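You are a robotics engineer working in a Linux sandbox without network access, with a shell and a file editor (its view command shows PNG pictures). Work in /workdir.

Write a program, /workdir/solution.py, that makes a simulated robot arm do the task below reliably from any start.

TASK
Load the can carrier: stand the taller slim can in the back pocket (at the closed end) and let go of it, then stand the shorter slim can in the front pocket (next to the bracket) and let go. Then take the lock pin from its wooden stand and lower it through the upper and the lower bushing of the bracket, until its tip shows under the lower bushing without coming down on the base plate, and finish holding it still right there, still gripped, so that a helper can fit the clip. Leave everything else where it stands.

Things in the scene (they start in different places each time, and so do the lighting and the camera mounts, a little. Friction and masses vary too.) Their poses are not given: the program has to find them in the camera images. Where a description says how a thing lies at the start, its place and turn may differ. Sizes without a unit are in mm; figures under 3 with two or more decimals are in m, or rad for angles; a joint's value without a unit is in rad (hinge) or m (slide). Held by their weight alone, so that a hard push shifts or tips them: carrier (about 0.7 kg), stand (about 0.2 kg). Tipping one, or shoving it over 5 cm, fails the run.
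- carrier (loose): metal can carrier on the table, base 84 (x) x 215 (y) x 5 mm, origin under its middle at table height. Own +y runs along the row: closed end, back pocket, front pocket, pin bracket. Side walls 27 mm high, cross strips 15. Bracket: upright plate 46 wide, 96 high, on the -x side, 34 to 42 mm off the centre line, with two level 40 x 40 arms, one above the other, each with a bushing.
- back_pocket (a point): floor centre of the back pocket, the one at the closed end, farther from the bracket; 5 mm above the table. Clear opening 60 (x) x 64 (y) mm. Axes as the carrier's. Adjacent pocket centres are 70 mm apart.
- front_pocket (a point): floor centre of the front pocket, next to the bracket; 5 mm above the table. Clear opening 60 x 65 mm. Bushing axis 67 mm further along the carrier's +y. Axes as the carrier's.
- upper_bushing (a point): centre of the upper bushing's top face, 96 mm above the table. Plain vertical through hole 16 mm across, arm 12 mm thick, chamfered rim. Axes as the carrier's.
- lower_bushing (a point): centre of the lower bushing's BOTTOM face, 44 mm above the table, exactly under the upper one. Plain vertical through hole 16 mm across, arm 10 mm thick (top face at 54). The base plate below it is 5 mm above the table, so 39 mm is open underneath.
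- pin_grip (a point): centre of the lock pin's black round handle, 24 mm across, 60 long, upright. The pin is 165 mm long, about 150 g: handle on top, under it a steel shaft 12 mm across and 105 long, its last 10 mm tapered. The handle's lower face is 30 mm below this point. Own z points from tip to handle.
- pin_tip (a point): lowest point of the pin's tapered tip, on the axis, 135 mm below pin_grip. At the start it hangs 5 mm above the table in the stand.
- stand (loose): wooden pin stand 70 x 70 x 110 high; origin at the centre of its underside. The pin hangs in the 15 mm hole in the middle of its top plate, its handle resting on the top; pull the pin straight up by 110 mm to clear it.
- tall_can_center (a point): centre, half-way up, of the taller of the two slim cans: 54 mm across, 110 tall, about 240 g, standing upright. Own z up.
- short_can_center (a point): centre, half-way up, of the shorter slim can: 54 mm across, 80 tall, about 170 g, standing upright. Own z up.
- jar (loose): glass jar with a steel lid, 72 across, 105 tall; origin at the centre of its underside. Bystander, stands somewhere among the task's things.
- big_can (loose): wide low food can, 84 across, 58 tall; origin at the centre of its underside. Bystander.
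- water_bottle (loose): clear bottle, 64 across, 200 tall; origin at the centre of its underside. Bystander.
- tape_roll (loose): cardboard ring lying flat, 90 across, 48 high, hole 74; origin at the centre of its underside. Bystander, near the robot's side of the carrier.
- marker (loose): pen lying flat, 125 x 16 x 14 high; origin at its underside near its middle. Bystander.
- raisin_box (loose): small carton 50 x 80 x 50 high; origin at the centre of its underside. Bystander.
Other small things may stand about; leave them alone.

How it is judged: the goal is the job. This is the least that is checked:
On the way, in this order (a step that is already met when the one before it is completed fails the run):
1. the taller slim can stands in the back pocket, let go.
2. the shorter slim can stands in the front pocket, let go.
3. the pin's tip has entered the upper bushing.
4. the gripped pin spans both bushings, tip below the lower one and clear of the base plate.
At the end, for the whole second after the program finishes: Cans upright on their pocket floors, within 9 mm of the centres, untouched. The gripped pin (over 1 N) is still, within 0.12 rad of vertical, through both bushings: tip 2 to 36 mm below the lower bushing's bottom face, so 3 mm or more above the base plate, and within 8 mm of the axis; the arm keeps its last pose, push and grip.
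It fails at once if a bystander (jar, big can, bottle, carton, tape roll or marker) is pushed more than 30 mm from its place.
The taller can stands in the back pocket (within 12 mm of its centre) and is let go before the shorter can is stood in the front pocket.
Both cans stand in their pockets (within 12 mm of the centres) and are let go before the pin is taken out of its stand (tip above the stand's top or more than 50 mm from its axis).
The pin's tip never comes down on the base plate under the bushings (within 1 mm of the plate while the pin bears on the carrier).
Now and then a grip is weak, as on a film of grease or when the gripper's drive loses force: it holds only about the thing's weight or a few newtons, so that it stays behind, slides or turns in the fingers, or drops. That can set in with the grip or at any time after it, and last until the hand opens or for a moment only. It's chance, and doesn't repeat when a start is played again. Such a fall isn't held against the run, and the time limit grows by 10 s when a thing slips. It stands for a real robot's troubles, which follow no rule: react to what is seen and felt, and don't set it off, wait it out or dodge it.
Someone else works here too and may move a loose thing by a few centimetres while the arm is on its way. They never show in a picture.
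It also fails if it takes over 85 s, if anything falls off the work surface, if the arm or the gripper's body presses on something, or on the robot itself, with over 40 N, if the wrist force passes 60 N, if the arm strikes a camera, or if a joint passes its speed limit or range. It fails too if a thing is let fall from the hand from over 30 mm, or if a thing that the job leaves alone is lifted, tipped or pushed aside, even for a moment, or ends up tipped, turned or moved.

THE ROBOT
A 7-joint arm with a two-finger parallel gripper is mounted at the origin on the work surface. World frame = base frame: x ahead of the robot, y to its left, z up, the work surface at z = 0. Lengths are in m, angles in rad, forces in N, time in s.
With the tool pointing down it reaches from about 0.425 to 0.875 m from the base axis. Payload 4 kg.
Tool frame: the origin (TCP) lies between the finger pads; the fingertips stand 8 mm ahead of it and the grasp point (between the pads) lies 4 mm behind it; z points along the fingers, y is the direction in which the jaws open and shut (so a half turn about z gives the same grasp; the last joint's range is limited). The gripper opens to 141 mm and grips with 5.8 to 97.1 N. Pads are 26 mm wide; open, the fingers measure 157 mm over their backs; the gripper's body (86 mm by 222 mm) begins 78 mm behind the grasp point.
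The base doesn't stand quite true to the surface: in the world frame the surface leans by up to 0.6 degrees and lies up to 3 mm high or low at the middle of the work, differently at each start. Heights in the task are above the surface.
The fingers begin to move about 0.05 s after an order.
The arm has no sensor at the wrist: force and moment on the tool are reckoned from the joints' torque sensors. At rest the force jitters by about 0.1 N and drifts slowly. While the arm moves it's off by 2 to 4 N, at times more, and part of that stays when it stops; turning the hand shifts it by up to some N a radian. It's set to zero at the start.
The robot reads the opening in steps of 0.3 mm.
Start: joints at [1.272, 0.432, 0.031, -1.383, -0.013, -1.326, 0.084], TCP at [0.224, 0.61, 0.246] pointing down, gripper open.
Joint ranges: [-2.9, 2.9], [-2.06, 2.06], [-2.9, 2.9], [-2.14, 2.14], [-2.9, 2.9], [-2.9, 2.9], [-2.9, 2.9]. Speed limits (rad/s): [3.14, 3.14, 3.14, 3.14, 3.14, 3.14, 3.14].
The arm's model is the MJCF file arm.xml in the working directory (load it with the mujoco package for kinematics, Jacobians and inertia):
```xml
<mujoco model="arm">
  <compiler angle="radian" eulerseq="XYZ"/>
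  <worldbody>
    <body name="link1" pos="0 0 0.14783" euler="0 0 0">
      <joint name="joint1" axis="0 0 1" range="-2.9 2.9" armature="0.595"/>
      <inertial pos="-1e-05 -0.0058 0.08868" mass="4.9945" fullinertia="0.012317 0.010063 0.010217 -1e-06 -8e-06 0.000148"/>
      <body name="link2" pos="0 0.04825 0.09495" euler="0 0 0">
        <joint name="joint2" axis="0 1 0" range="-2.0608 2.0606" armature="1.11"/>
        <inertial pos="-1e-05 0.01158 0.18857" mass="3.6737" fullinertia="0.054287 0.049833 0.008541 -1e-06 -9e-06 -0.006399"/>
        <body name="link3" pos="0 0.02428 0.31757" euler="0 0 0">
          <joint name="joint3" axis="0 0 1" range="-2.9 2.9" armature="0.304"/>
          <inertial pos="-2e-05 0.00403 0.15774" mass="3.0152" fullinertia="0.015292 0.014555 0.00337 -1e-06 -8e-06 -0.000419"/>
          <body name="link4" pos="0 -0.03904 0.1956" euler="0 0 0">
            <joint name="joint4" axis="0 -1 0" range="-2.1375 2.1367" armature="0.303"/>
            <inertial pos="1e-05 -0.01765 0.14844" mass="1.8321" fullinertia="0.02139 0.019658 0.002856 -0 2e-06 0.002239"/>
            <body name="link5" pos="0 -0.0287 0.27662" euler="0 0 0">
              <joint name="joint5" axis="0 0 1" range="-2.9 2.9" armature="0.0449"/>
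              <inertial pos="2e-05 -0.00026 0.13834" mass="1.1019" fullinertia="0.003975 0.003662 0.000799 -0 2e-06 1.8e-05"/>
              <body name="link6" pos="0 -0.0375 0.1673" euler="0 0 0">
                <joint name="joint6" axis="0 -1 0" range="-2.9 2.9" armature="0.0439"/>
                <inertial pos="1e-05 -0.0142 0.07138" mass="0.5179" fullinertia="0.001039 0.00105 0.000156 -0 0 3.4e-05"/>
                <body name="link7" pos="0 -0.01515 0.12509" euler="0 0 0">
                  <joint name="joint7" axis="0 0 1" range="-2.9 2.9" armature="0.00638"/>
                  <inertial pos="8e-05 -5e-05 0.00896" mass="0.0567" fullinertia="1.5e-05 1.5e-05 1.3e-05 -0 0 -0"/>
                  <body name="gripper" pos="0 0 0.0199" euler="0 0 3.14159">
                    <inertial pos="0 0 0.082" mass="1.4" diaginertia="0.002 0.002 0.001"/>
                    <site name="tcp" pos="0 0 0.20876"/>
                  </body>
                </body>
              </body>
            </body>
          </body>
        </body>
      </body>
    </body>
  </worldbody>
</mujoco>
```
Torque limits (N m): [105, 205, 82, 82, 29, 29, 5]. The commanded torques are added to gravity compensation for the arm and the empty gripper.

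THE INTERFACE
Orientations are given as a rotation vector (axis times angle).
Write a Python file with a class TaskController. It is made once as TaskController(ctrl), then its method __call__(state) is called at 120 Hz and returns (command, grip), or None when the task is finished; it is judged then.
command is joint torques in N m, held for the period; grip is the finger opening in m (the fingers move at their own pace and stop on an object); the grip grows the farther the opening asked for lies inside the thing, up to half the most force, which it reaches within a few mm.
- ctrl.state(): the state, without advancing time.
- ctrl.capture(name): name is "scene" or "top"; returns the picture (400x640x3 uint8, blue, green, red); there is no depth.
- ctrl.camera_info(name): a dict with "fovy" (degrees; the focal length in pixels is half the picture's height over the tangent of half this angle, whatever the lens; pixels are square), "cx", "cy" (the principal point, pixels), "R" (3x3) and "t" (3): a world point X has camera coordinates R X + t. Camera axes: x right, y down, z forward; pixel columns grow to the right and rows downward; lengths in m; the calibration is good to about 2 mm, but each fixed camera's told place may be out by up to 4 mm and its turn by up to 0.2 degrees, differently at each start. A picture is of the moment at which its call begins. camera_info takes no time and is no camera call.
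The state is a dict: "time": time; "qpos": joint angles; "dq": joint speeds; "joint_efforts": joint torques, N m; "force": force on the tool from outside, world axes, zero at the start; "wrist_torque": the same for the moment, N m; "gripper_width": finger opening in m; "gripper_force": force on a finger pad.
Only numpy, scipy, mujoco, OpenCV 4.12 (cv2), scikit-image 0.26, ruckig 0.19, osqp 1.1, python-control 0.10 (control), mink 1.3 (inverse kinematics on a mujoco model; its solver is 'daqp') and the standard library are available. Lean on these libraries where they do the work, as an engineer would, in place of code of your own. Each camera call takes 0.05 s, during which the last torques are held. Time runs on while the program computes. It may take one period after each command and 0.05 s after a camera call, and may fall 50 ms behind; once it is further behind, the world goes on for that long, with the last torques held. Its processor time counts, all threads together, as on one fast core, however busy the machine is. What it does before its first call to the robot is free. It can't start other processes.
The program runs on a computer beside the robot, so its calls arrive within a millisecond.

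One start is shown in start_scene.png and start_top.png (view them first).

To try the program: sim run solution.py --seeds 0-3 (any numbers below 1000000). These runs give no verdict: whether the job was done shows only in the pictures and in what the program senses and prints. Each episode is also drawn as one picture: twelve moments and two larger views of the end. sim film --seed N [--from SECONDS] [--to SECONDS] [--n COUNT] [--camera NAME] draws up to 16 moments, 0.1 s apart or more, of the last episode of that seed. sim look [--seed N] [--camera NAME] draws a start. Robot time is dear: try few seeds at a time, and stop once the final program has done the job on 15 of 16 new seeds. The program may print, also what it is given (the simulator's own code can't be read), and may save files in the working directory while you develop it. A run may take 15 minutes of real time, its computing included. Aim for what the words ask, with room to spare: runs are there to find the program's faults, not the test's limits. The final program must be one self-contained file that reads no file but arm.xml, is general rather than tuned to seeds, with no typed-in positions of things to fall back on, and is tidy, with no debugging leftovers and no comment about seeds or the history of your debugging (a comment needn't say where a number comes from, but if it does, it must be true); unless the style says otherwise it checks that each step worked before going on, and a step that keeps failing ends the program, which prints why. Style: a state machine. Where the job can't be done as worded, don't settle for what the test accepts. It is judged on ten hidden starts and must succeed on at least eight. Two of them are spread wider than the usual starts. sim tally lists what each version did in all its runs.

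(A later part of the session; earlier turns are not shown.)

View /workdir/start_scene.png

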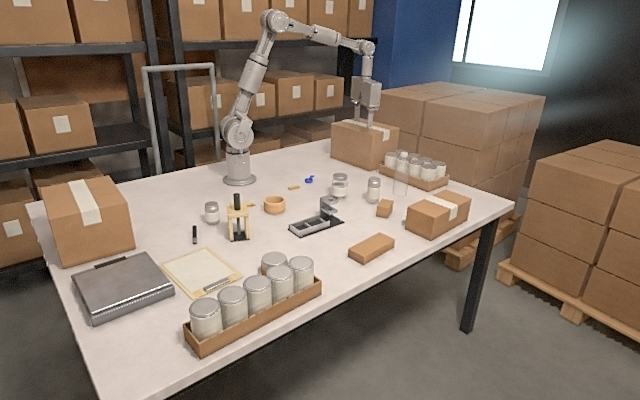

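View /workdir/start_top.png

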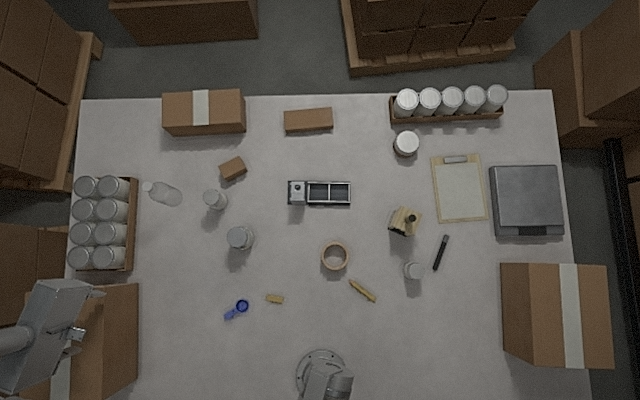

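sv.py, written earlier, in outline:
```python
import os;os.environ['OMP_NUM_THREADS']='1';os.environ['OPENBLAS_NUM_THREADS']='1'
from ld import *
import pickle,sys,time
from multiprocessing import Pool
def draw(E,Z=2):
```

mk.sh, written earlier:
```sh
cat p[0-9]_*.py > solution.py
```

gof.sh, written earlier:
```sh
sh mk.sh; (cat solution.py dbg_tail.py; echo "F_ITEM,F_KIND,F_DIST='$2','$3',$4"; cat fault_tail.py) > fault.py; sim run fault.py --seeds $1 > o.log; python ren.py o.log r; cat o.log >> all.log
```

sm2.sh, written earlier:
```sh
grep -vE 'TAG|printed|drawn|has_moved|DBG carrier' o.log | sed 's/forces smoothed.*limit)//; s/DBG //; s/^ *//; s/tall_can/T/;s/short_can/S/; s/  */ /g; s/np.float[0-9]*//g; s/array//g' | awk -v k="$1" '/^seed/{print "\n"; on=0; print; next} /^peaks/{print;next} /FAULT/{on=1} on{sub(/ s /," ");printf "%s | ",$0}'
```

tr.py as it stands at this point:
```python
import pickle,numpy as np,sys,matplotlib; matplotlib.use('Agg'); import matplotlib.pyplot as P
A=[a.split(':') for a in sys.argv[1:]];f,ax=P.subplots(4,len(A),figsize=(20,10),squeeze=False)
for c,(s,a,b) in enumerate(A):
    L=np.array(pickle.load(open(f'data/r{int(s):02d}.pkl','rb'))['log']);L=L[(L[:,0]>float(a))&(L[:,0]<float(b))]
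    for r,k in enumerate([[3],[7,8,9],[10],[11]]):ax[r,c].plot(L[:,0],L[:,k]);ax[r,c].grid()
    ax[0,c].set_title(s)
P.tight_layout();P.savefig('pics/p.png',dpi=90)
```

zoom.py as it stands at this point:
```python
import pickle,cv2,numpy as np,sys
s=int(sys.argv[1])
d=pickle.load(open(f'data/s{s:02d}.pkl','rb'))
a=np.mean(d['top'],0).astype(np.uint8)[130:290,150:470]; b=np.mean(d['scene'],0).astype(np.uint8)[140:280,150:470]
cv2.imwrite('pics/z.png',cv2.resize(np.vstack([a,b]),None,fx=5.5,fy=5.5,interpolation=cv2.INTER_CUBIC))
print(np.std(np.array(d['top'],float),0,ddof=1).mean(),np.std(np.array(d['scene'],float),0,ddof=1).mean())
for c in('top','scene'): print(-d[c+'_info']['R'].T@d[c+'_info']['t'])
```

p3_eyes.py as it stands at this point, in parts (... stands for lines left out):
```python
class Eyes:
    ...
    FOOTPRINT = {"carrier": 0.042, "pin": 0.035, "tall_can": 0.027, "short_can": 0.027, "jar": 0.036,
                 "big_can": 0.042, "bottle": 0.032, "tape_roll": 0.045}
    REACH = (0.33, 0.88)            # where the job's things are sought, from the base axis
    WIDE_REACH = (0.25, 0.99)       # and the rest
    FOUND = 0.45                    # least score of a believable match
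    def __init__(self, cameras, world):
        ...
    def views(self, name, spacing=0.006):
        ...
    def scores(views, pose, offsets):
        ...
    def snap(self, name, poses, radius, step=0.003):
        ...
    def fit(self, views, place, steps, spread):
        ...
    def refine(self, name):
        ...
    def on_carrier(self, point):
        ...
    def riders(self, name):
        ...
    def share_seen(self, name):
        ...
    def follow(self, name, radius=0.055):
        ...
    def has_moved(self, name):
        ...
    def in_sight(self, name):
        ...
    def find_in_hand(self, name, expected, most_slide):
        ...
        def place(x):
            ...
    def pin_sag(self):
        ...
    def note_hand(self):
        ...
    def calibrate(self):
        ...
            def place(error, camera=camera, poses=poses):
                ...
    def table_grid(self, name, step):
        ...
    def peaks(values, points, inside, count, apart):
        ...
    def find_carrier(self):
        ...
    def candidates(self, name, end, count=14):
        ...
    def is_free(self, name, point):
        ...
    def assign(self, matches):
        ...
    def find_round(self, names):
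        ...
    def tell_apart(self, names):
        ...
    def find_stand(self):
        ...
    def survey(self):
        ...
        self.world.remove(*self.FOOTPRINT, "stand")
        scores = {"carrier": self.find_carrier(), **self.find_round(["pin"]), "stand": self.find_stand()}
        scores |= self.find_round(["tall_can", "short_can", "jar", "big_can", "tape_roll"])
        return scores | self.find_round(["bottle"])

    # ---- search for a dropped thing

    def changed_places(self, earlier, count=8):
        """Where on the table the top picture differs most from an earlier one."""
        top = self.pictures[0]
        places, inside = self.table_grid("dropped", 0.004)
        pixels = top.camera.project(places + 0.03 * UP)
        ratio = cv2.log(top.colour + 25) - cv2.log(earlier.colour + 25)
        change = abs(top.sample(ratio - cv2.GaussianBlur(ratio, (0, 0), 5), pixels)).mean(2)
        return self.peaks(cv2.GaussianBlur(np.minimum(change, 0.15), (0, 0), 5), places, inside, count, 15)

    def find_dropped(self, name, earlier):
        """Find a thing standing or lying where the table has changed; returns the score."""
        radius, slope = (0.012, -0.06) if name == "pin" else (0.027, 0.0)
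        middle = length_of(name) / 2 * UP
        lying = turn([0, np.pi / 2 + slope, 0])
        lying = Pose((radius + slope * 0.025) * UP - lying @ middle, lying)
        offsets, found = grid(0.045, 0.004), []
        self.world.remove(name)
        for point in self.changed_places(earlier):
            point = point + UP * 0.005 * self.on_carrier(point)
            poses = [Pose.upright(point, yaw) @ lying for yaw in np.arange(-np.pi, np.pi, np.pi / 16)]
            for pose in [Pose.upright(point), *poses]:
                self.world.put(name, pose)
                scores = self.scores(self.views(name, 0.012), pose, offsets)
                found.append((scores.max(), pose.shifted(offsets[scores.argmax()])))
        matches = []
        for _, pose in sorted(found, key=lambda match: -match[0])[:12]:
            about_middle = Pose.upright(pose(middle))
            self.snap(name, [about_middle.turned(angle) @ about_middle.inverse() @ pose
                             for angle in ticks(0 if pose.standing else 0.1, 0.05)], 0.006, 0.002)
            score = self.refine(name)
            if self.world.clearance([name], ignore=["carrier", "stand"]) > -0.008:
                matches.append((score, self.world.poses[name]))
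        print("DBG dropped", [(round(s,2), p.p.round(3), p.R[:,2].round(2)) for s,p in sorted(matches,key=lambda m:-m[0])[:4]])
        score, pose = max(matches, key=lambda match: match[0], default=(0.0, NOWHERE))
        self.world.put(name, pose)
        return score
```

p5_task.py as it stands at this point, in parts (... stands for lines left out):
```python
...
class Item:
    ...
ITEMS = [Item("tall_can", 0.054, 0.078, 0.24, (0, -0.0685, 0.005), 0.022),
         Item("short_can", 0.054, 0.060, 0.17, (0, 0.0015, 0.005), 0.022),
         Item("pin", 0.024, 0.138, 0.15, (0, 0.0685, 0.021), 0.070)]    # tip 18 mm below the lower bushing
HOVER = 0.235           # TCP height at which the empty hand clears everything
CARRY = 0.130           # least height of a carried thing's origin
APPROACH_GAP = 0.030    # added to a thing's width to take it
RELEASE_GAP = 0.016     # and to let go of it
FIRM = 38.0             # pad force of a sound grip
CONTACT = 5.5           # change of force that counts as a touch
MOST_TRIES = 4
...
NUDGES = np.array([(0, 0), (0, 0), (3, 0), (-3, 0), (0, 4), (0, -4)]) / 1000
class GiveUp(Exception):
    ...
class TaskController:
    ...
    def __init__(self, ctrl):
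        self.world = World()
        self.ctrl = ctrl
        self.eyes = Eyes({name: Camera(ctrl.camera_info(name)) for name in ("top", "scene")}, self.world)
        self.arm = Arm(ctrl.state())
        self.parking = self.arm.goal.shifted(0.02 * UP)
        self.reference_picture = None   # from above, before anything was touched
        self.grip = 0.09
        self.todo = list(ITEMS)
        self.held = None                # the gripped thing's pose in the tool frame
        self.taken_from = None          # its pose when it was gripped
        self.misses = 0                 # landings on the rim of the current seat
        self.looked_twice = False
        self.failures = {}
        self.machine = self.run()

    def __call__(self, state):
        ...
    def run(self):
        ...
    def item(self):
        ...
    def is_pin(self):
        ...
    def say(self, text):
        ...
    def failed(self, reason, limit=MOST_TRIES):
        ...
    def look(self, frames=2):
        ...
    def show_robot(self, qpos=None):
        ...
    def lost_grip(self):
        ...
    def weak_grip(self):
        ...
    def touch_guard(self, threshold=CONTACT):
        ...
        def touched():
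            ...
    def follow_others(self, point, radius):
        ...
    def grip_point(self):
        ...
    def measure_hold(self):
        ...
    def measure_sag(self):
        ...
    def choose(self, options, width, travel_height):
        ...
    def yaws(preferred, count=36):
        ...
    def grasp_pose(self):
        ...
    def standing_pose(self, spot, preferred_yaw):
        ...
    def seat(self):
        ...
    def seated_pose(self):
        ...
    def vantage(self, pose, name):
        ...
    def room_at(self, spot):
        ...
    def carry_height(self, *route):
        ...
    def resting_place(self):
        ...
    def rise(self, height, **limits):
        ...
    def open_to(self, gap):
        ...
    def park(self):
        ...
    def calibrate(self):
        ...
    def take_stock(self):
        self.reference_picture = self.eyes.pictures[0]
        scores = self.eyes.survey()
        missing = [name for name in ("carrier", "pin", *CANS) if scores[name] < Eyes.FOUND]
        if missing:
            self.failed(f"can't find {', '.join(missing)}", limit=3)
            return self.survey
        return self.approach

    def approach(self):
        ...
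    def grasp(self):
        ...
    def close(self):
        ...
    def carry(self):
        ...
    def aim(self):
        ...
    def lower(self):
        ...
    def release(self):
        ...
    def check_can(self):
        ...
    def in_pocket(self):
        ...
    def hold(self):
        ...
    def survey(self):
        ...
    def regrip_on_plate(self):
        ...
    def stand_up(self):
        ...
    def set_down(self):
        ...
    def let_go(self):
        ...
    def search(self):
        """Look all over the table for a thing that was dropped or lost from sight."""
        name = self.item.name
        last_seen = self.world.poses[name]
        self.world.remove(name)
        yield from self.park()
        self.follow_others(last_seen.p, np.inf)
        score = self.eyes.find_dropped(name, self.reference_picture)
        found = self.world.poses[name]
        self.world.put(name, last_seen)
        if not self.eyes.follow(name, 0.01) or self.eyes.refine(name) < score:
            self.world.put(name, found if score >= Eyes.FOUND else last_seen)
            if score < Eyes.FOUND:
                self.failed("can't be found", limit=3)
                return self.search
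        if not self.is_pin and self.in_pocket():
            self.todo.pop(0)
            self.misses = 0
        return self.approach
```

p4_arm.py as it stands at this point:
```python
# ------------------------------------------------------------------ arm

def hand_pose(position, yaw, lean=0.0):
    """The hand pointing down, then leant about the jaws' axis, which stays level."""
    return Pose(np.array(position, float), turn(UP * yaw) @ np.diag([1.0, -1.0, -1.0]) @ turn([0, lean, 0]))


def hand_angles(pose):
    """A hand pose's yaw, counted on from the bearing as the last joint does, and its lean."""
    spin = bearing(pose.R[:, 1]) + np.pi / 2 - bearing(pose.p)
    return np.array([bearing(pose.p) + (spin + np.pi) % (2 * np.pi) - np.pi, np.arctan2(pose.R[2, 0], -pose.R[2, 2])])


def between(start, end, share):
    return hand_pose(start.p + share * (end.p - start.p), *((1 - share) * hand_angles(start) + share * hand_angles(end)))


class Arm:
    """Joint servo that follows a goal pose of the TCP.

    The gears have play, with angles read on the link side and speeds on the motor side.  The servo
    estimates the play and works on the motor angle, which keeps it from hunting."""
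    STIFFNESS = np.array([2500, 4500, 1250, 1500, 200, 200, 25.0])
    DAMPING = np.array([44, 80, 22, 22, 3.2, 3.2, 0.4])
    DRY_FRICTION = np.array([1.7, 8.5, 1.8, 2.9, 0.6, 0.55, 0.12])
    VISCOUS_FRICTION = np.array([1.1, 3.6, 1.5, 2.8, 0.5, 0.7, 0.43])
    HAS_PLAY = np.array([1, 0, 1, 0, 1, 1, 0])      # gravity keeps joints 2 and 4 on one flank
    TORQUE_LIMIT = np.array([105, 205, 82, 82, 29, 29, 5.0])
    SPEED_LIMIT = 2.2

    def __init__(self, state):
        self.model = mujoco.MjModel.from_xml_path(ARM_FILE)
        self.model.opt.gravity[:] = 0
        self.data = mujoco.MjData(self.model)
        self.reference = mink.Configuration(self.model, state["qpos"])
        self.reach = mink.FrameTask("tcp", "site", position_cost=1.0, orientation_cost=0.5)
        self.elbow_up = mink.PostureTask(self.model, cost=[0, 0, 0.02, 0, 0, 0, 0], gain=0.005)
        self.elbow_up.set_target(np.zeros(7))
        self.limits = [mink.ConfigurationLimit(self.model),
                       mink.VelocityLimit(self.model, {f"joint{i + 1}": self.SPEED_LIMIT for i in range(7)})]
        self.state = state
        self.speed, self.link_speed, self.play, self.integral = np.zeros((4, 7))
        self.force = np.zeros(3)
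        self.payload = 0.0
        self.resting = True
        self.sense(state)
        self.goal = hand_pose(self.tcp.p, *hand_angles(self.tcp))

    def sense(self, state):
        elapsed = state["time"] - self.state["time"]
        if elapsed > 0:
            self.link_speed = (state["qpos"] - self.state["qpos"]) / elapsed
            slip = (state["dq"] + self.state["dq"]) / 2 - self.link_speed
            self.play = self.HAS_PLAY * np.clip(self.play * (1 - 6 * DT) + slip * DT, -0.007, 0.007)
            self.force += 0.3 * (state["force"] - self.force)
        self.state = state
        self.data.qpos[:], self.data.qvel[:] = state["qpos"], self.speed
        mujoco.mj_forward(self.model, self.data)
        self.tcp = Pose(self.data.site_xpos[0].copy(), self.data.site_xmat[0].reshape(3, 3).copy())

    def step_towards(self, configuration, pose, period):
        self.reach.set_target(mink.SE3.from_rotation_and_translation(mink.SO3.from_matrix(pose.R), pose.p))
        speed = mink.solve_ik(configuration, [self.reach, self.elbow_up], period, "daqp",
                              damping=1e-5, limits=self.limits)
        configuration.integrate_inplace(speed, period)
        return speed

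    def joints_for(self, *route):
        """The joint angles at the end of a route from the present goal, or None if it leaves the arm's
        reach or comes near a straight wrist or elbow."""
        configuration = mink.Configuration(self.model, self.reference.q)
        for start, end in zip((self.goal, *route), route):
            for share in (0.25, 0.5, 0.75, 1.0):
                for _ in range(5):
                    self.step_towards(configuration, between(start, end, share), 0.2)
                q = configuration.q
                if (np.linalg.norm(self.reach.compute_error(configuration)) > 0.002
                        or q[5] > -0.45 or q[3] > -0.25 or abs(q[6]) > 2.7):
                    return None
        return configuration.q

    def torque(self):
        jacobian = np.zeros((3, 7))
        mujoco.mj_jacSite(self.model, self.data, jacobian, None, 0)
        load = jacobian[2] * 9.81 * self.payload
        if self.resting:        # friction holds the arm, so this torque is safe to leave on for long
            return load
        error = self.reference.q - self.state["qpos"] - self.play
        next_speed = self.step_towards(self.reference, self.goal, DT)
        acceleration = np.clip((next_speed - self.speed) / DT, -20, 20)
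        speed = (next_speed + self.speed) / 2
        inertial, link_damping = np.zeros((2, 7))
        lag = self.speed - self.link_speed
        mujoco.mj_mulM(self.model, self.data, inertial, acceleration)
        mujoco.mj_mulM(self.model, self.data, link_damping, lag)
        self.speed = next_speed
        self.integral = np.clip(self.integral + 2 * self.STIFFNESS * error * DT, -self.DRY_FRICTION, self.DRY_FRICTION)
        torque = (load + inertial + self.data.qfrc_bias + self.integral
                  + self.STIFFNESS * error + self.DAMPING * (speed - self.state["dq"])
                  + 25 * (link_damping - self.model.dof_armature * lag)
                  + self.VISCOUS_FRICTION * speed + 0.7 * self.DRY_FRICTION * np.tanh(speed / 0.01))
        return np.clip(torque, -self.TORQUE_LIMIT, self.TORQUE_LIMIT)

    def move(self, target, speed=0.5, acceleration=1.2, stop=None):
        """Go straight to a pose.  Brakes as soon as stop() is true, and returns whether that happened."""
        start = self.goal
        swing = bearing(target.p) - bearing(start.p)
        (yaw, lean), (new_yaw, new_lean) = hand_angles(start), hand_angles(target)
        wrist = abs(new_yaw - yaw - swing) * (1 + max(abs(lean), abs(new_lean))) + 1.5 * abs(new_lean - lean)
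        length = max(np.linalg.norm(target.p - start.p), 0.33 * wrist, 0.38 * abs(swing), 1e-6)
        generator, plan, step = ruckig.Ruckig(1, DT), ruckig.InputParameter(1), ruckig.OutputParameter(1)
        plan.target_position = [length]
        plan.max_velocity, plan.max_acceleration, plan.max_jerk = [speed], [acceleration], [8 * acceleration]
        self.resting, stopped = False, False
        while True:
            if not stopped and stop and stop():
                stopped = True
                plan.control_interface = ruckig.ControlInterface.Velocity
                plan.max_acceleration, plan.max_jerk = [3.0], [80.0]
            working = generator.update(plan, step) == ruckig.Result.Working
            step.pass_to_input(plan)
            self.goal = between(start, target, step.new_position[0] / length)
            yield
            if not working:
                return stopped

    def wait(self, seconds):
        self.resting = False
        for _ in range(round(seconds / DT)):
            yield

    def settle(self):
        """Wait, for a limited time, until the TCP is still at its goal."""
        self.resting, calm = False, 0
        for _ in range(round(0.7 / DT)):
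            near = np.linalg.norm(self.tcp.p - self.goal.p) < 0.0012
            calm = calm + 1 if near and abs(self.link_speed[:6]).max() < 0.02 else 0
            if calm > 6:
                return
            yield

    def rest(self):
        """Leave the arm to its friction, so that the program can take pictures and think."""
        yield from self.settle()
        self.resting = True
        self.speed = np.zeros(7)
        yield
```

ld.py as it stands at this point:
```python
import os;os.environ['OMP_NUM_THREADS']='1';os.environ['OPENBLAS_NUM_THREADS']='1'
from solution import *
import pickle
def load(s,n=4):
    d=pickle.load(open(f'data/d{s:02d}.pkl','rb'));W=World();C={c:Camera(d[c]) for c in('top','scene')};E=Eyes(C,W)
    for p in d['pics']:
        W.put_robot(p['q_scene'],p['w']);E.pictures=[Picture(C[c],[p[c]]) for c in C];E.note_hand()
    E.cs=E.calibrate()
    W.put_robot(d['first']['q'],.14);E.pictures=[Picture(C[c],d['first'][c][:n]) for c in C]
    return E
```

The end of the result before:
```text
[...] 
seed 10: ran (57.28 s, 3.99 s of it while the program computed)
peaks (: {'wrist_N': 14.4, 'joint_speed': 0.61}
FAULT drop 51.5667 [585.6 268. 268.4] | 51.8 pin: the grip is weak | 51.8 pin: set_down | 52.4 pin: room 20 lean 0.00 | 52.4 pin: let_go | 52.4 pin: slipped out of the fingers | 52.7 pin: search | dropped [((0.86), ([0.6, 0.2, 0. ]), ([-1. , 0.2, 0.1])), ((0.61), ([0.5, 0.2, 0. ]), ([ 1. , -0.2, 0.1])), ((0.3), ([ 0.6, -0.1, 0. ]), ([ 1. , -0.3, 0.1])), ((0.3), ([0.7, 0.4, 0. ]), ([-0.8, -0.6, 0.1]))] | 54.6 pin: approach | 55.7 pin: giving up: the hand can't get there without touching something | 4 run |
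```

```bash
cd /workdir; cat > vd.py <<'E'
import pickle,cv2,numpy as np,sys
out=[]
for a in sys.argv[1:]:
    s,t=a.split(':')
    try:d=pickle.load(open(f'data/r{int(s):02d}.pkl','rb'))
    except: continue
    L=[next(l for l in d['looks'] if l[0]==c and l[1]>float(t)) for c in('top','scene')]
    im=cv2.resize(np.hstack([L[0][4][110:330,120:500],L[1][4][110:330,160:450]]),None,fx=1.45,fy=1.45,interpolation=2);cv2.putText(im,s,(5,20),0,.7,(0,0,255),2);out.append(im)
if len(out)%2:out.append(0*im)
cv2.imwrite('pics/z.png',np.vstack([np.hstack(out[i:i+2]) for i in range(0,len(out),2)]))
E
python vd.py 0:16 6:17 7:18 10:53 2:48 9:56; sim film --seed 5 --from 42.8 --to 50.5 --n 8 --camera top;  sim film --seed 0 --from 14.8 --to 16.3 --n 12
```

View /workdir/pics/z.png

```text
picture: /workdir/pics/part_1_5.png
picture: /workdir/pics/part_2_0.png
```

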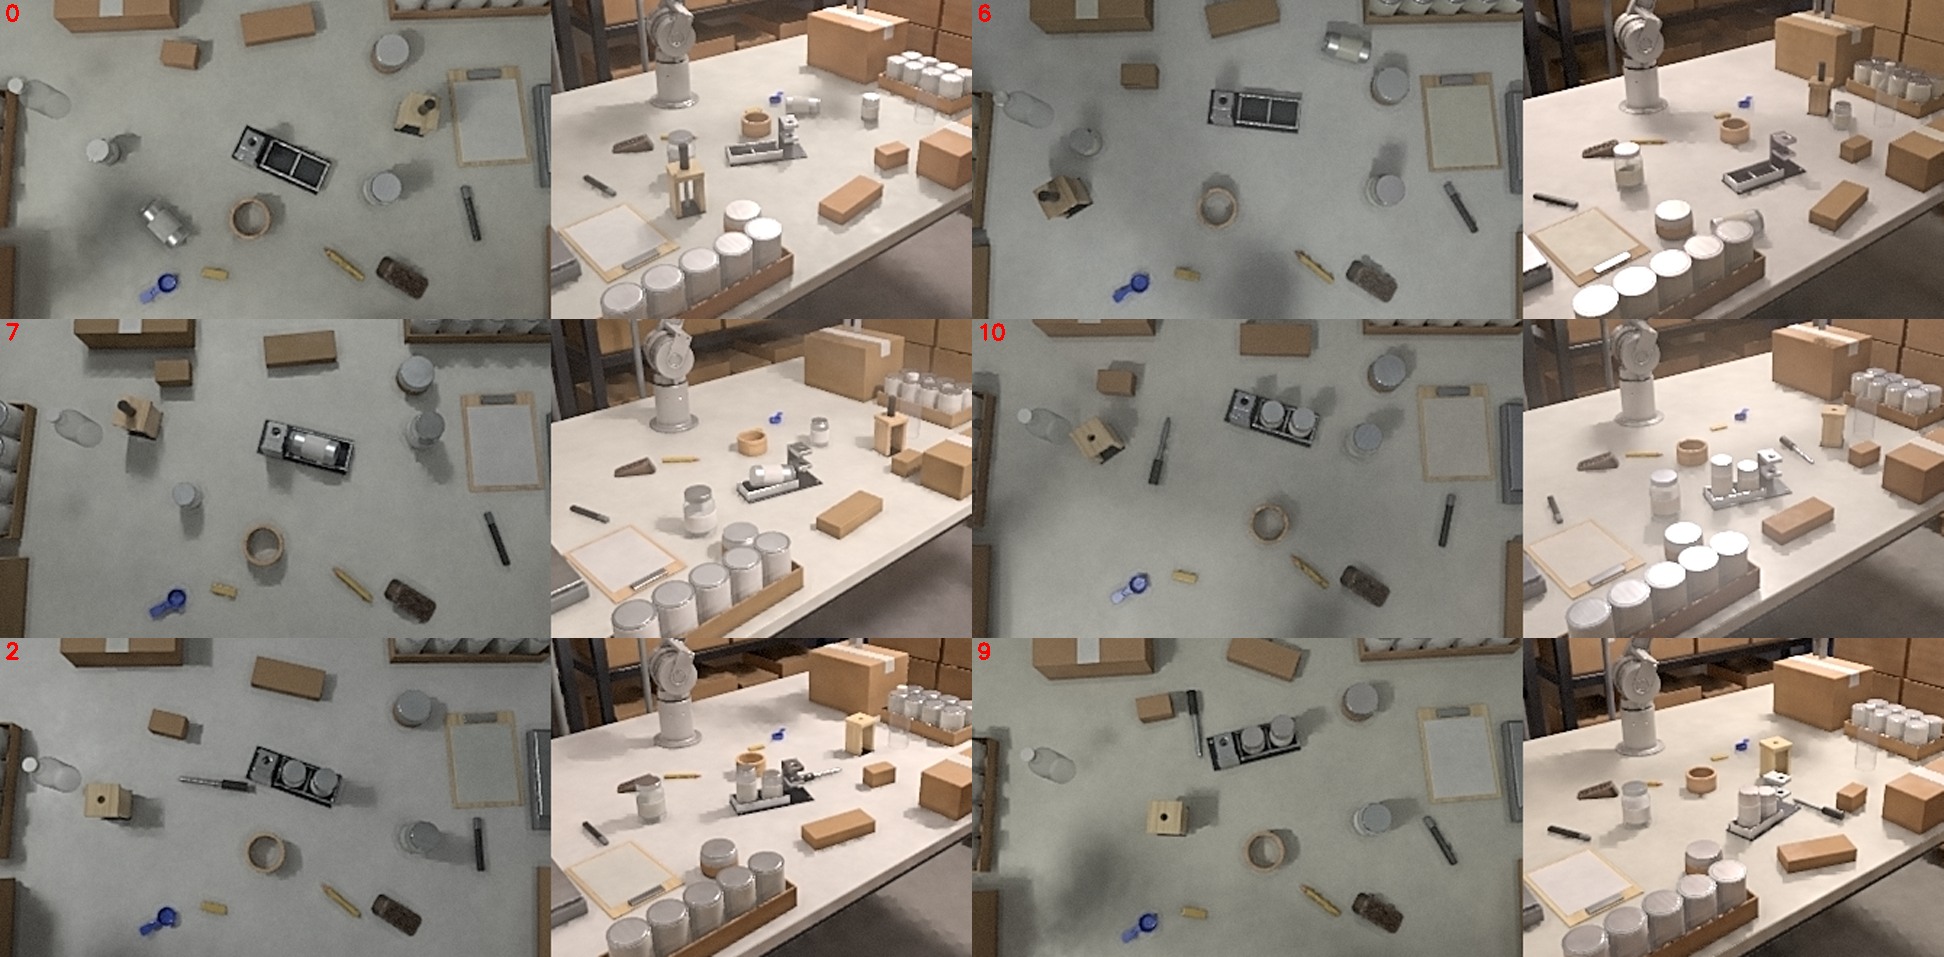

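```bash
cd /workdir; mkdir -p drops; for s in 00 01 06 07 02 09 10; do cp data/r$s.pkl drops/; done
python - <<'E'
t=open('p3_eyes.py').read()
a=t.index("    def changed_places")
t=t[:a]+'''    def changed_places(self, earlier, count=8):
        """Where the top picture has gained the most edges since an earlier one."""
        top = self.pictures[0]
        places, inside = self.table_grid("dropped", 0.004)
        pixels = top.camera.project(places + 0.03 * UP)
        now, then = (top.sample(np.hypot(p.gx, p.gy).mean(2), pixels) for p in (top, earlier[0]))
        gain = np.clip(now - 1.3 * cv2.dilate(then, np.ones((3, 3))) - top.NOISE, 0, 0.05)
        return self.peaks(cv2.GaussianBlur(gain, (0, 0), 6), places, inside & (abs(places[..., 1]) < 0.53), count, 15)

    def novelty(self, name, earlier, offsets, spacing):
        """Like scores, but not counting edges that the earlier pictures already had."""
        pose, views = self.world.poses[name], self.views(name, spacing)
        before = [(earlier[self.pictures.index(picture)], outline) for picture, outline in views]
        return self.scores(views, pose, offsets) - 0.7 * np.maximum(self.scores(before, pose, offsets), 0)

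    def find_dropped(self, name, earlier):
        """Find a thing standing or lying where the table has changed; returns the score."""
        radius, slope = (0.0105, -0.06) if name == "pin" else (0.027, 0.0)
        middle = length_of(name) / 2 * UP
        on_side = turn([0, np.pi / 2 + slope, 0])
        lying = Pose(radius * UP - on_side @ middle, on_side)
        offsets, found = grid(0.045, 0.004), []
        self.world.remove(name)
        for point in self.changed_places(earlier):
            raised = UP * self.on_carrier(point)
            poses = [Pose.upright(point + 0.015 * raised, yaw) @ lying for yaw in np.arange(-np.pi, np.pi, np.pi / 16)]
            for pose in [Pose.upright(point + 0.005 * raised), *poses]:
                self.world.put(name, pose)
                scores = self.novelty(name, earlier, offsets, 0.012)
                self.world.put(name, pose.shifted(offsets[scores.argmax()]))
                if self.world.clearance([name], ignore=["carrier", "stand"]) > -0.008:
                    found.append((scores.max(), self.world.poses[name]))
        matches = []
        for _, pose in sorted(found, key=lambda match: -match[0])[:10]:
            pivot = Pose.upright(pose(middle))
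            self.snap(name, [pivot.turned(angle) @ pivot.inverse() @ pose
                             for angle in ticks(0 if pose.standing else 0.1, 0.05)], 0.006, 0.002)
            self.refine(name)
            matches.append((self.novelty(name, earlier, np.zeros((1, 3)), 0.004)[0], self.world.poses[name]))
        print("DBG dropped", [(round(float(s),2), (p.p*1e3).round().tolist(), p.R[:,2].round(2).tolist()) for s,p in sorted(matches,key=lambda m:-m[0])[:5]])
        score, pose = max(matches, key=lambda match: match[0], default=(0.0, NOWHERE))
        self.world.put(name, pose)
        return score


'''
open('p3_eyes.py','w').write(t)
t=open('p5_task.py').read()
t=t.replace("self.reference_picture = None   # from above, before","self.untouched = None           # the pictures from before").replace("self.reference_picture = self.eyes.pictures[0]","self.untouched = self.eyes.pictures").replace("self.reference_picture","self.untouched")
open('p5_task.py','w').write(t)
t=open('p4_arm.py').read()
a=t.index("    def settle")
t=t[:a]+'''    def settle(self, tolerance=0.0012, patience=0.7):
        """Wait, for a limited time, until the TCP is still and near its goal."""
        self.resting, calm = False, 0
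        for _ in range(round(patience / DT)):
            near = np.linalg.norm(self.tcp.p - self.goal.p) < tolerance
            calm = calm + 1 if near and abs(self.link_speed[:6]).max() < 0.025 else 0
            if calm > 5:
                return
            yield

    def rest(self):
        """Leave the arm to its friction, so that the program can take pictures and think."""
        if not self.resting:
            yield from self.settle(0.004, 0.4)
        self.resting = True
        self.speed = np.zeros(7)
        yield


'''
open('p4_arm.py','w').write(t)
E
sh mk.sh; cat > td.py <<'E'
from sv import *
out=[]
for s,t0,n in[(0,16,'tall_can'),(1,16,'tall_can'),(6,17,'tall_can'),(7,18,'tall_can'),(10,53,'pin'),(2,48,'pin'),(9,56,'pin')]:
    d=pickle.load(open(f'drops/r{s:02d}.pkl','rb'));C={c:Camera(d['info'][c]) for c in('top','scene')}
    for c in C:C[c].correct(d['err'][c])
    f=pickle.load(open(f'data/d{s:02d}.pkl','rb'))['first'];early=[Picture(C[c],f[c][:3]) for c in C]
    L=[[l for l in d['looks'] if l[0]==c and l[1]>t0][:3] for c in C];W=World();E=Eyes(C,W)
    if not L[0] or L[0][0][1]>t0+3: print('no data',s);continue
    for k,v in L[0][0][5].items():W.put(k,Pose(*v))
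    W.put_robot(L[0][0][2],L[0][0][3]);E.pictures=[Picture(C[c],[x[4] for x in l]) for c,l in zip(C,L)]
    t=time.process_time();print(s,E.find_dropped(n,early),time.process_time()-t);out.append(draw(E,1.5))
if len(out)%2:out.append(0*out[0])
cv2.imwrite('pics/z.png',np.vstack([np.hstack(out[i:i+2]) for i in range(0,len(out),2)]))
E
python td.py
```

View /workdir/pics/z.png

```text
DBG dropped [(0.51, [331.0, 207.0, 24.0], [0.57, 0.82, 0.0]), (0.49, [395.0, 297.0, 24.0], [-0.61, -0.8, 0.0]), (0.45, [408.0, 290.0, 27.0], [-0.71, -0.7, 0.0]), (0.44, [330.0, 211.0, 27.0], [0.7, 0.72, 0.0]), (0.4, [411.0, 288.0, 26.0], [-0.8, -0.6, 0.0])]
0 0.5103786968845674 1.06384952
DBG dropped [(0.75, [425.0, -272.0, 26.0], [0.06, 1.0, 0.0]), (0.75, [425.0, -272.0, 26.0], [0.06, 1.0, 0.0]), (0.68, [414.0, -267.0, 26.0], [0.2, 0.98, 0.0]), (0.61, [442.0, -273.0, 26.0], [-0.13, 0.99, 0.0]), (0.58, [433.0, -161.0, 26.0], [-0.1, -1.0, 0.0])]
1 0.7513294547701033 1.099013789
DBG dropped [(0.42, [808.0, -160.0, 35.0], [-0.13, -0.99, 0.0]), (0.42, [808.0, -160.0, 35.0], [-0.13, -0.99, 0.0]), (0.42, [762.0, -267.0, 26.0], [0.25, 0.97, 0.0]), (0.41, [761.0, -266.0, 26.0], [0.27, 0.96, 0.0]), (0.36, [767.0, -273.0, 31.0], [0.48, 0.88, 0.0])]
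6 0.4189798310993235 1.12323051
DBG dropped [(0.34, [540.0, -98.0, 44.0], [0.55, 0.83, 0.0]), (0.33, [535.0, -89.0, 41.0], [0.66, 0.75, 0.0]), (0.31, [590.0, 5.0, 44.0], [-0.22, -0.98, 0.0]), (0.29, [564.0, -100.0, 43.0], [0.26, 0.97, 0.0]), (0.29, [564.0, -100.0, 43.0], [0.27, 0.96, 0.0])]
7 0.33548628458739127 1.1468975300000004
DBG dropped [(0.86, [620.0, 202.0, 4.0], [-0.98, 0.19, 0.06]), (0.76, [621.0, 210.0, 8.0], [-0.99, 0.13, 0.06]), (0.62, [615.0, 186.0, 8.0], [-0.95, 0.3, 0.06]), (0.6, [622.0, 232.0, 4.0], [-1.0, -0.03, 0.06]), (0.57, [450.0, 242.0, 4.0], [0.97, -0.24, 0.06])]
10 0.8562405364958835 1.2570538390000001
DBG dropped [(0.55, [522.0, 149.0, 3.0], [-0.09, -0.99, 0.06]), (0.36, [493.0, 1.0, 5.0], [0.24, 0.97, 0.06]), (0.34, [448.0, 29.0, 0.0], [0.63, 0.77, 0.06]), (0.31, [413.0, 450.0, 5.0], [0.35, -0.93, 0.06]), (0.3, [420.0, 65.0, 2.0], [0.85, 0.53, 0.06])]
2 0.5475237684618055 1.1817508199999995
DBG dropped [(0.97, [596.0, 141.0, -2.0], [0.99, 0.08, 0.06]), (0.8, [597.0, 126.0, 4.0], [0.98, 0.18, 0.06]), (0.73, [599.0, 115.0, 5.0], [0.96, 0.26, 0.06]), (0.57, [596.0, 157.0, 4.0], [1.0, -0.04, 0.06]), (0.55, [773.0, 163.0, 4.0], [-0.99, -0.16, 0.06])]
9 0.9660931476166711 1.2157186800000002
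```

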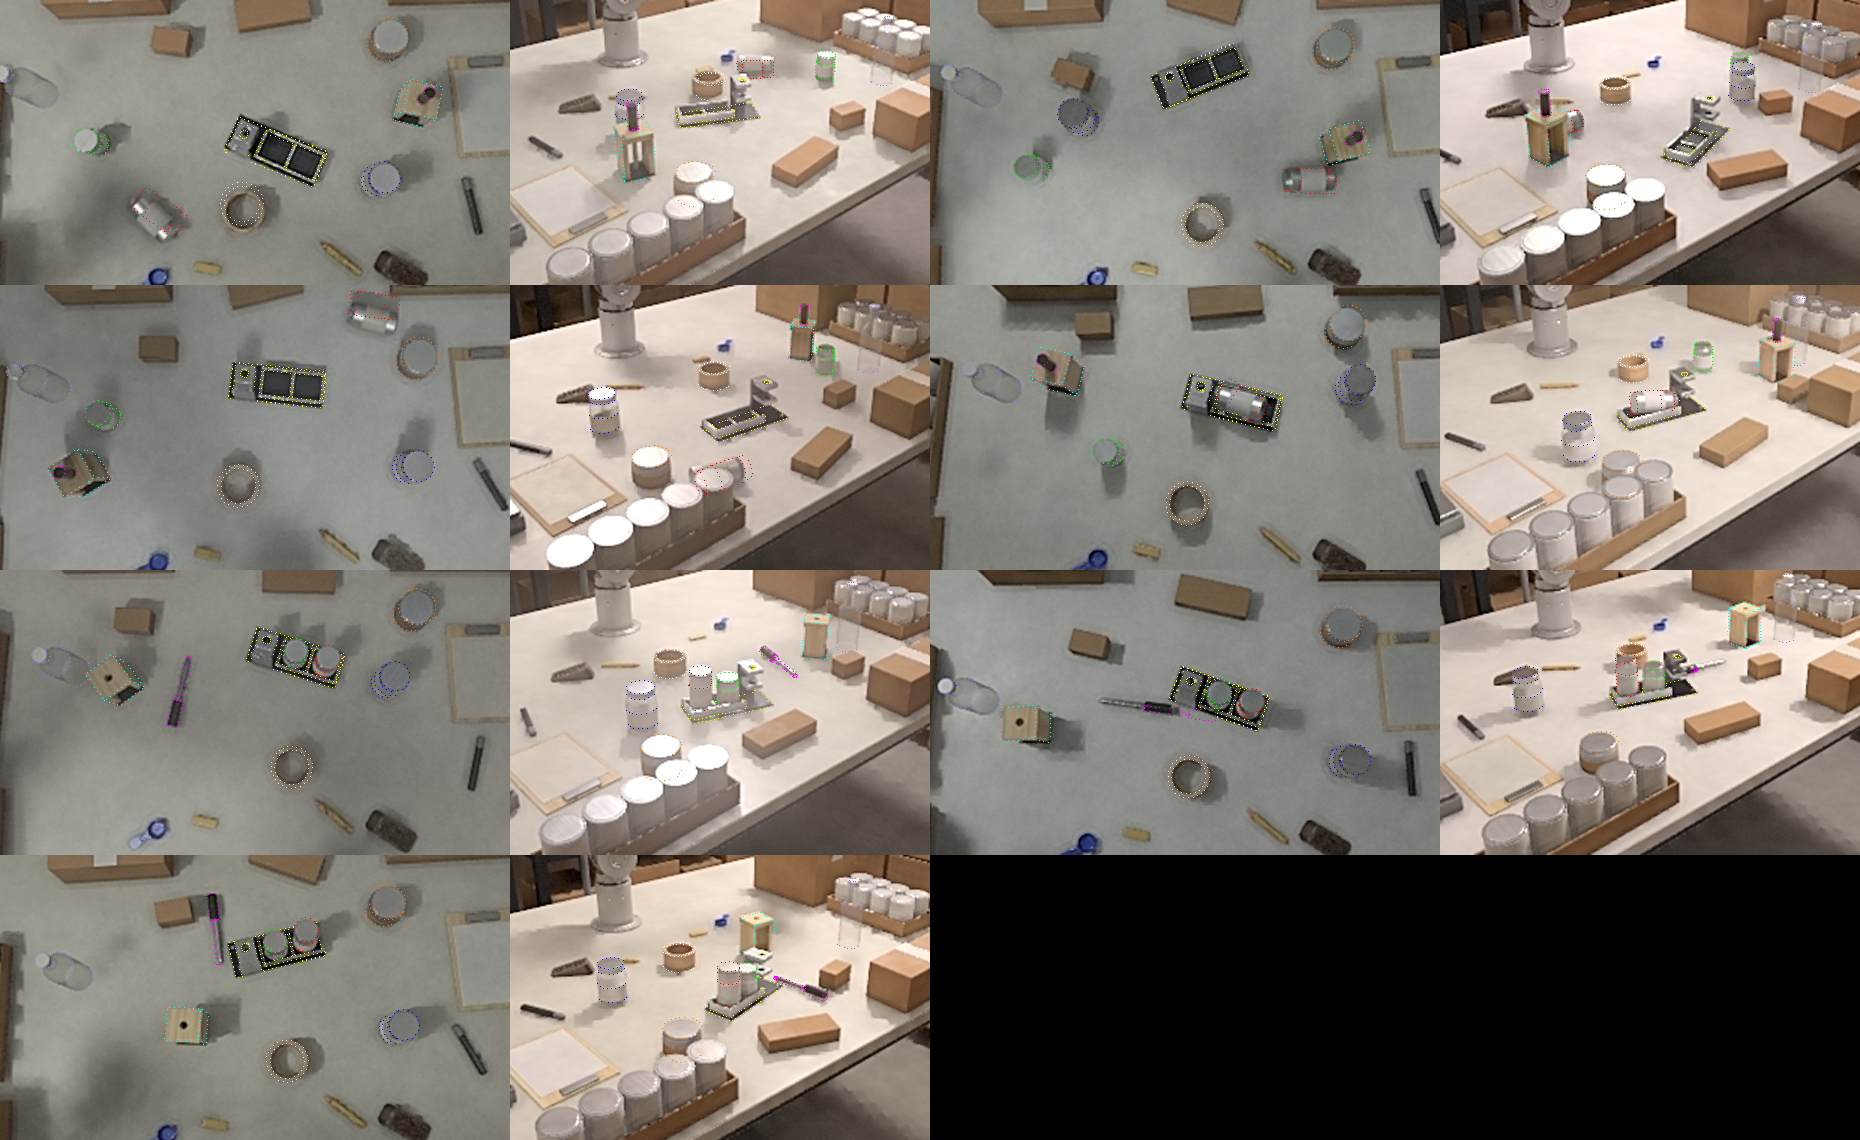

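```bash
cd /workdir; python - <<'E'
t=open('p3_eyes.py').read()
t=t.replace("offsets, found = grid(0.045, 0.004), []\n        self.world.remove","offsets, found = grid(0.4 * length_of(name), 0.004), []\n        self.world.remove")
t=t.replace("    def changed_places",'''    def anything_stirs(self, earlier):
        """Whether the table looks different from above than a moment ago."""
        top = self.pictures[0]
        change = cv2.GaussianBlur(abs(cv2.log(top.colour + 25) - cv2.log(earlier[0].colour + 25)).mean(2), (0, 0), 2)
        places, inside = self.table_grid("dropped", 0.006)
        m = top.sample(change, top.camera.project(places))[inside & (abs(places[..., 1]) < 0.53)].max()
        print("DBG stir", m)
        return m > 0.07

    def changed_places''')
open('p3_eyes.py','w').write(t)
t=open('p5_task.py').read()
t=t.replace('''        self.follow_others(last_seen.p, np.inf)
''','''        for _ in range(10):     # it may still be rolling
            earlier = self.eyes.pictures
            yield from self.look()
            if not self.eyes.anything_stirs(earlier):
                break
        self.follow_others(last_seen.p, np.inf)
''')
open('p5_task.py','w').write(t)
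E
sh gof.sh 0,28 tall_can weak 0.06; sh sm2.sh | cut -c1-900; sh gof.sh 29,30 pin weak 0.08; sh sm2.sh;  sh gof.sh 0,6,19,21 short_can drop 0.04; sh sm2.sh | cut -c1-1700
```

```text


seed 0: ran (56.85 s, 3.65 s of it while the program computed)
peaks (: {'wrist_N': 9.63, 'joint_speed': 0.59}
FAULT weak 13.25 [415.8 123.7 212.4] | 13.4 T: the grip is weak | 13.4 T: set_down | 16.0 T: approach | 16.9 T: room 21 lean 0.00 | 17.8 T: 0.86 moved [-3.6 4.6 -1.6] seen 1.00 | 17.8 T: grasp | 17.8 T: room 27 lean 0.00 | 20.4 T: close | 20.9 T: carry | 20.9 T: room 48 lean 0.00 | 24.2 T: aim | 24.7 T: inhand 1.08 [ 1.5 0. -5. ] 1 | 24.7 T: lower | 24.7 T: room 43 lean -0.00 | 28.3 T: touched short 0.8 F [-2.3 1.4 7.6] | 28.3 T: release | 29.5 T: check_can | 30.3 T: in pocket [-3.6 2.4 -2.3] 0.89 | 30.3 S: approach | 30.4 S: room 50 lean 0.00 | 31.9 S: 1.00 moved [-0.3 0.2 -0.2] seen 1.00 | 31.9 S: grasp | 31.9 S: room 50 lean 0.00 | 33.8 S: close | 34.2 S: carry | 34.3 S: room 29 lean 0.00 | 37.0 S: aim | 37.5 S: inhand 1.03 [ 0.1 -0. -3.1] -2 | 37.5 S: lower | 37.5 S: room 25 lean 0.00 | 40.9 S: touched short 0.2 F [-3. 2.5 8.8] | 40.9 S: release | 42.2 S: check_can | 43.0 S: in pocke

seed 28: ran (59.94 s, 3.66 s of it while the program computed)
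peaks (: {'wrist_N': 9.05, 'joint_speed': 0.6}
FAULT weak 18.725 [571.3 -94.5 212.5] | 18.9 T: the grip is weak | 18.9 T: set_down | 20.8 T: approach | 21.7 T: room 50 lean 0.00 | 22.6 T: 0.97 moved [-0.6 0.2 -0.2] seen 0.92 | 22.6 T: grasp | 22.6 T: room 50 lean 0.00 | 25.0 T: close | 25.4 T: carry | 25.5 T: room 48 lean 0.00 | 28.0 T: aim | 28.3 T: inhand 0.67 [-0.5 -0. -0.7] -4 | 28.3 T: lower | 28.3 T: room 48 lean 0.00 | 32.0 T: touched short -0.4 F [-0.2 1.1 6.6] | 32.0 T: release | 33.2 T: check_can | 34.1 T: in pocket [-1.2 0.6 -1.4] 0.90 | 34.1 S: approach | 34.1 S: room 50 lean 0.00 | 35.5 S: 0.91 moved [ 0.1 0.1 -0.2] seen 1.00 | 35.5 S: grasp | 35.5 S: room 50 lean 0.00 | 37.4 S: close | 37.9 S: carry | 37.9 S: room 23 lean 0.00 | 40.2 S: aim | 40.4 S: inhand 0.67 [-0.7 -0. -2.3] 1 | 40.4 S: lower | 40.4 S: room 25 lean -0.00 | 44.0 S: touched short -0.2 F [-0.9 -0.3 9.2] | 44.0 S: release | 45.3 S: check_can | 45.6 S: in


seed 29: ran (56.73 s, 3.21 s of it while the program computed)
peaks (: {'wrist_N': 14.08, 'joint_speed': 0.64}
FAULT weak 39.3583 [407.8 175.1 269. ] | 39.5 pin: the grip is weak | 39.5 pin: set_down | 39.9 pin: room 20 lean 0.00 | 43.3 pin: approach | 44.1 pin: room 20 lean 0.00 | 45.2 pin: 1.10 moved [ 0. 0.7 -0.5] seen 0.73 | 45.2 pin: grasp | 45.2 pin: room 20 lean 0.00 | 47.4 pin: close | 47.9 pin: carry | 47.9 pin: room 50 lean 0.00 | 50.2 pin: aim | 50.5 pin: inhand 1.20 [ 0.4 -0. -0.7] 0 | 50.5 pin: sag 0.5 | 50.5 pin: lower | 50.5 pin: room 50 lean -0.00 | 52.1 pin: sag -2.0 | 54.5 pin: touched short 0.3 F [ 2.1 -0.7 0.3] | 54.5 pin: hold | 55.0 pin: sag 0.0 | 55.2 pin: done, held through both bushings | 

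seed 30: ran (56.37 s, 3.1 s of it while the program computed)
peaks (: {'wrist_N': 14.71, 'joint_speed': 0.6}
FAULT weak 40.4917 [622.1 214.1 270.7] | 40.6 pin: the grip is weak | 40.6 pin: set_down | 41.1 pin: room 20 lean 0.00 | 44.4 pin: approach | 45.2 pin: room 20 lean 0.00 | 46.0 pin: 1.12 moved [-0.4 1.4 -0.2] seen 0.64 | 46.0 pin: grasp | 46.0 pin: room 20 lean 0.00 | 47.8 pin: close | 48.3 pin: carry | 48.3 pin: room 50 lean 0.00 | 50.5 pin: aim | 50.8 pin: inhand 0.63 [ 1.2 -0. -2.3] 2 | 50.8 pin: sag -0.5 | 50.8 pin: lower | 50.8 pin: room 50 lean -0.00 | 51.8 pin: sag 0.0 | 54.2 pin: touched short 0.5 F [-1.1 1.9 -0.8] | 54.2 pin: hold | 54.6 pin: sag -1.5 | 54.8 pin: done, held through both bushings | 2 run | 

seed 0: stopped at 45.88 s: the arm or the gripper's body pressed on something with over 40 N (arm wrist2 on carton_c_c0) (45.88 s, 3.23 s of it while the program computed)
peaks (: {'wrist_N': 9.97, 'joint_speed': 0.61}
FAULT drop 26.2833 [513.7 362.1 194.4] | 26.5 S: the grip is weak | 26.5 S: set_down | 26.9 S: let_go | 26.9 S: slipped out of the fingers | 27.2 S: search | stir 0.088831656 | stir 0.08829858 | stir 0.090990186 | stir 0.088897765 | stir 0.09367456 | stir 0.09894795 | stir 0.07937717 | stir 0.09975965 | stir 0.104056865 | stir 0.10768808 | dropped [(0.56, [528.0, 259.0, 31.0], [0.11, -0.99, 0.0]), (0.56, [528.0, 259.0, 31.0], [0.11, -0.99, 0.0]), (0.46, [538.0, 180.0, 31.0], [-0.13, 0.99, 0.0]), (0.43, [519.0, 265.0, 28.0], [0.5, -0.87, 0.0]), (0.35, [511.0, 258.0, 31.0], [0.36, -0.93, 0.0])] | 31.5 S: approach | 32.5 S: room 20 lean 0.20 | 34.6 S: 0.62 moved [-3.5 6.1 -0.2] seen 0.85 | 34.6 S: grasp | 34.6 S: room 24 lean 0.20 | 37.3 S: close | 37.7 S: stand_up | 39.0 S: set_down | 39.1 S: room 50 lean -1.37 | 

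seed 6: ran (44.08 s, 3.58 s of it while the program computed)
peaks (: {'wrist_N': 41.75, 'joint_speed': 0.59}
FAULT drop 25.975 [553.3 341.9 194. ] | 26.2 S: the grip is weak | 26.2 S: set_down | 26.6 S: let_go | 26.6 S: slipped out of the fingers | 26.9 S: search | stir 0.053744588 | dropped [(0.61, [585.0, 239.0, 29.0], [0.24, -0.97, 0.0]), (0.57, [584.0, 238.0, 29.0], [0.28, -0.96, 0.0]), (0.57, [602.0, 162.0, 30.0], [-0.24, 0.97, 0.0]), (0.56, [601.0, 161.0, 30.0], [-0.21, 0.98, 0.0]), (0.56, [598.0, 160.0, 31.0], [-0.15, 0.99, 0.0])] | 29.4 S: approach | 30.3 S: room 20 lean -0.20 | 32.6 S: 0.61 moved [-0.7 0.7 -0. ] seen 1.00 | 32.6 S: grasp | 32.6 S: room 21 lean -0.20 | 35.6 S: close | 36.0 S: stand_up | 37.3 S: set_down | 37.4 S: room 50 lean 1.37 | 42.2 S: it can't be set down here | 42.2 S: carry | 42.6 S: giving up: the hand can't get there without touching something | 

seed 19: ran (83.55 s, 4.46 s of it while the program computed)
peaks (: {'wrist_N': 10.82, 'joint_speed': 1.02}
FAULT drop 36.8167 [585.8 294.7 191.5] | 37.0 S: the grip is weak | 37.0 S: set_down | 37.4 S: let_go | 37.4 S: slipped out of the fingers | 37.7 S: search | stir 0.16482297 | stir 0.19403404 | stir 0.05774042 | dropped [(0.68, [575.0, 405.0, 28.0], [0.52, -0.85, 0.0]), (0.67, [619.0, 333.0, 29.0], [-0.53, 0.85, 0.0]), (0.67, [619.0, 333.0, 29.0], [-0.51, 0.86, 0.0]), (0.66, [577.0, 405.0, 28.0], [0.5, -0.87, 0.0]), (0.6, [570.0, 384.0, 31.0], [0.71, -0.71, 0.0])] | 41.2 S: approach | 42.2 S: room 21 lean 0.20 | 44.2 S: 0.64 moved [ 0.9 -0.1 -1.3] seen 1.00 | 44.2 S: grasp | 44.2 S: room 21 lean 0.20 | 47.0 S: close | 47.5 S: stand_up | 48.8 S: set_down | 48.8 S: room -0 lean -1.37 | 55.0 S: approach | 56.0 S: room 22 lean 0.00 | 59.9 S: 0.72 moved [ 0. -3.1 0.4] seen 1.00 | 59.9 S: grasp | 59.9 S: room 21 lean 0.00 | 62.3 S: close | 62.8 S: carry | 62.8 S: room 27 lean -0.00 | 64.8 S: aim | 65.2 S: inhand 0.55 [-0.3 -0. 3. ] 2 | 65.2 S: lower | 65.2 S: room 23 lean -0.00 | 69.2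 S: touched short -6.3 F [-0.2 0.7 8.5] | 69.2 S: release | 70.5 S: check_can | 70.8 S: in pocket [ 1. 2.4 -2.8] 0.88 | 70.8 pin: approach | 70.9 pin: room 24 lean 0.00 | 72.3 pin: 1.14 moved [ 0.1 -0.2 0.5] seen 0.72 | 72.3 pin: grasp | 72.3 pin: room 25 lean 0.00 | 74.6 pin: close | 75.0 pin: carry | 75.1 pin: room 50 lean 0.00 | 77.6 pin: aim | 77.9 pin: inhand 1.06 [1.2 0. 0.6] 2 | 77.9 pin: sag 0.0 | 77.9 pin: lower | 77.9 pin: room 50 lean -0.00 | 78.9 pin: sag 0.0 | 81.3 pin: touched short 0.5 F [ 2.4 2.6 -2.3] | 81.3 pin: hold | 81.7 pin: sag -1.0 | 81.9 pin: done, held through both bushings | 

seed 21: ran (81.37 s, 4.47 s of it while the program computed)
peaks (: {'wrist_N': 11.26, 'joint_speed': 0.64}
FAULT drop 26.6333 [564.2 170.4 193.5] | 26.8 S: the grip is weak | 26.8 S: set_down | 27.2 S: let_go | 27.2 S: slipped out of the fingers | 27.5 S: search | stir 0.06533225 | dropped [(0.77, [630.0, 11.0, 29.0], [-0.37, 0.93, 0.0]), (0.76, [629.0, 11.0, 29.0], [-0.34, 0.94, 0.0]), (0.73, [601.0, 85.0, 28.0], [0.37, -0.93, 0.0]), (0.7, [603.0, 86.0, 27.0], [0.34, -0.94, 0.0]), (0.59, [590.0, 81.0, 28.0], [0.5, -0.86, 0.0])] | 30.3 S: approach | 31.2 S: room 50 lean -0.80 | 34.5 S: 0.79 moved [-0.4 0.3 -0.3] seen 0.90 | 34.5 S: grasp | 34.5 S: room 50 lean -0.80 | 37.0 S: close | 37.5 S: stand_up | 38.8 S: set_down | 38.8 S: room 29 lean 0.77 | 50.2 S: approach | 51.5 S: room 21 lean 0.00 | 55.5 S: 0.90 moved [ 1.4 -1.5 1.2] seen 1.00 | 55.5 S: grasp | 55.5 S: room 20 lean 0.00 | 58.1 S: close | 58.6 S: carry | 58.6 S: room 26 lean 0.00 | 61.5 S: aim | 61.8 S: inhand 0.76 [-0.4 0. -0.8] -1 | 61.8 S: lower | 61.8 S: room 26 lean 0.00 | 65.2 S: touched short 1.5 F [2.3 0.8 8.1] | 65.2 S: release | 66.5 S: check_can | 67.5 S: in pocket [ 3.2 -0. -3.1] 1.05 | 67.5 pin: approach | 67.6 pin: room 18 lean 0.00 | 69.1 pin: 1.05 moved [ 0.6 -0.3 -0. ] seen 0.70 | 69.1 pin: grasp | 69.1 pin: room 18 lean 0.00 | 71.5 pin: close | 71.9 pin: carry | 72.0 pin: room 50 lean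 0.00 | 74.8 pin: aim | 75.0 pin: inhand 1.21 [ 0.6 0. -3.3] 2 | 75.0 pin: sag -2.0 | 75.0 pin: lower | 75.0 pin: room 50 lean -0.00 | 76.7 pin: sag 0.0 | 79.0 pin: touched short 0.5 F [3.1 0.4 0.6] | 79.0 pin: hold | 79.5 pin: sag 1.5 | 79.7 pin: done, held through both bushings | 4 run |
```

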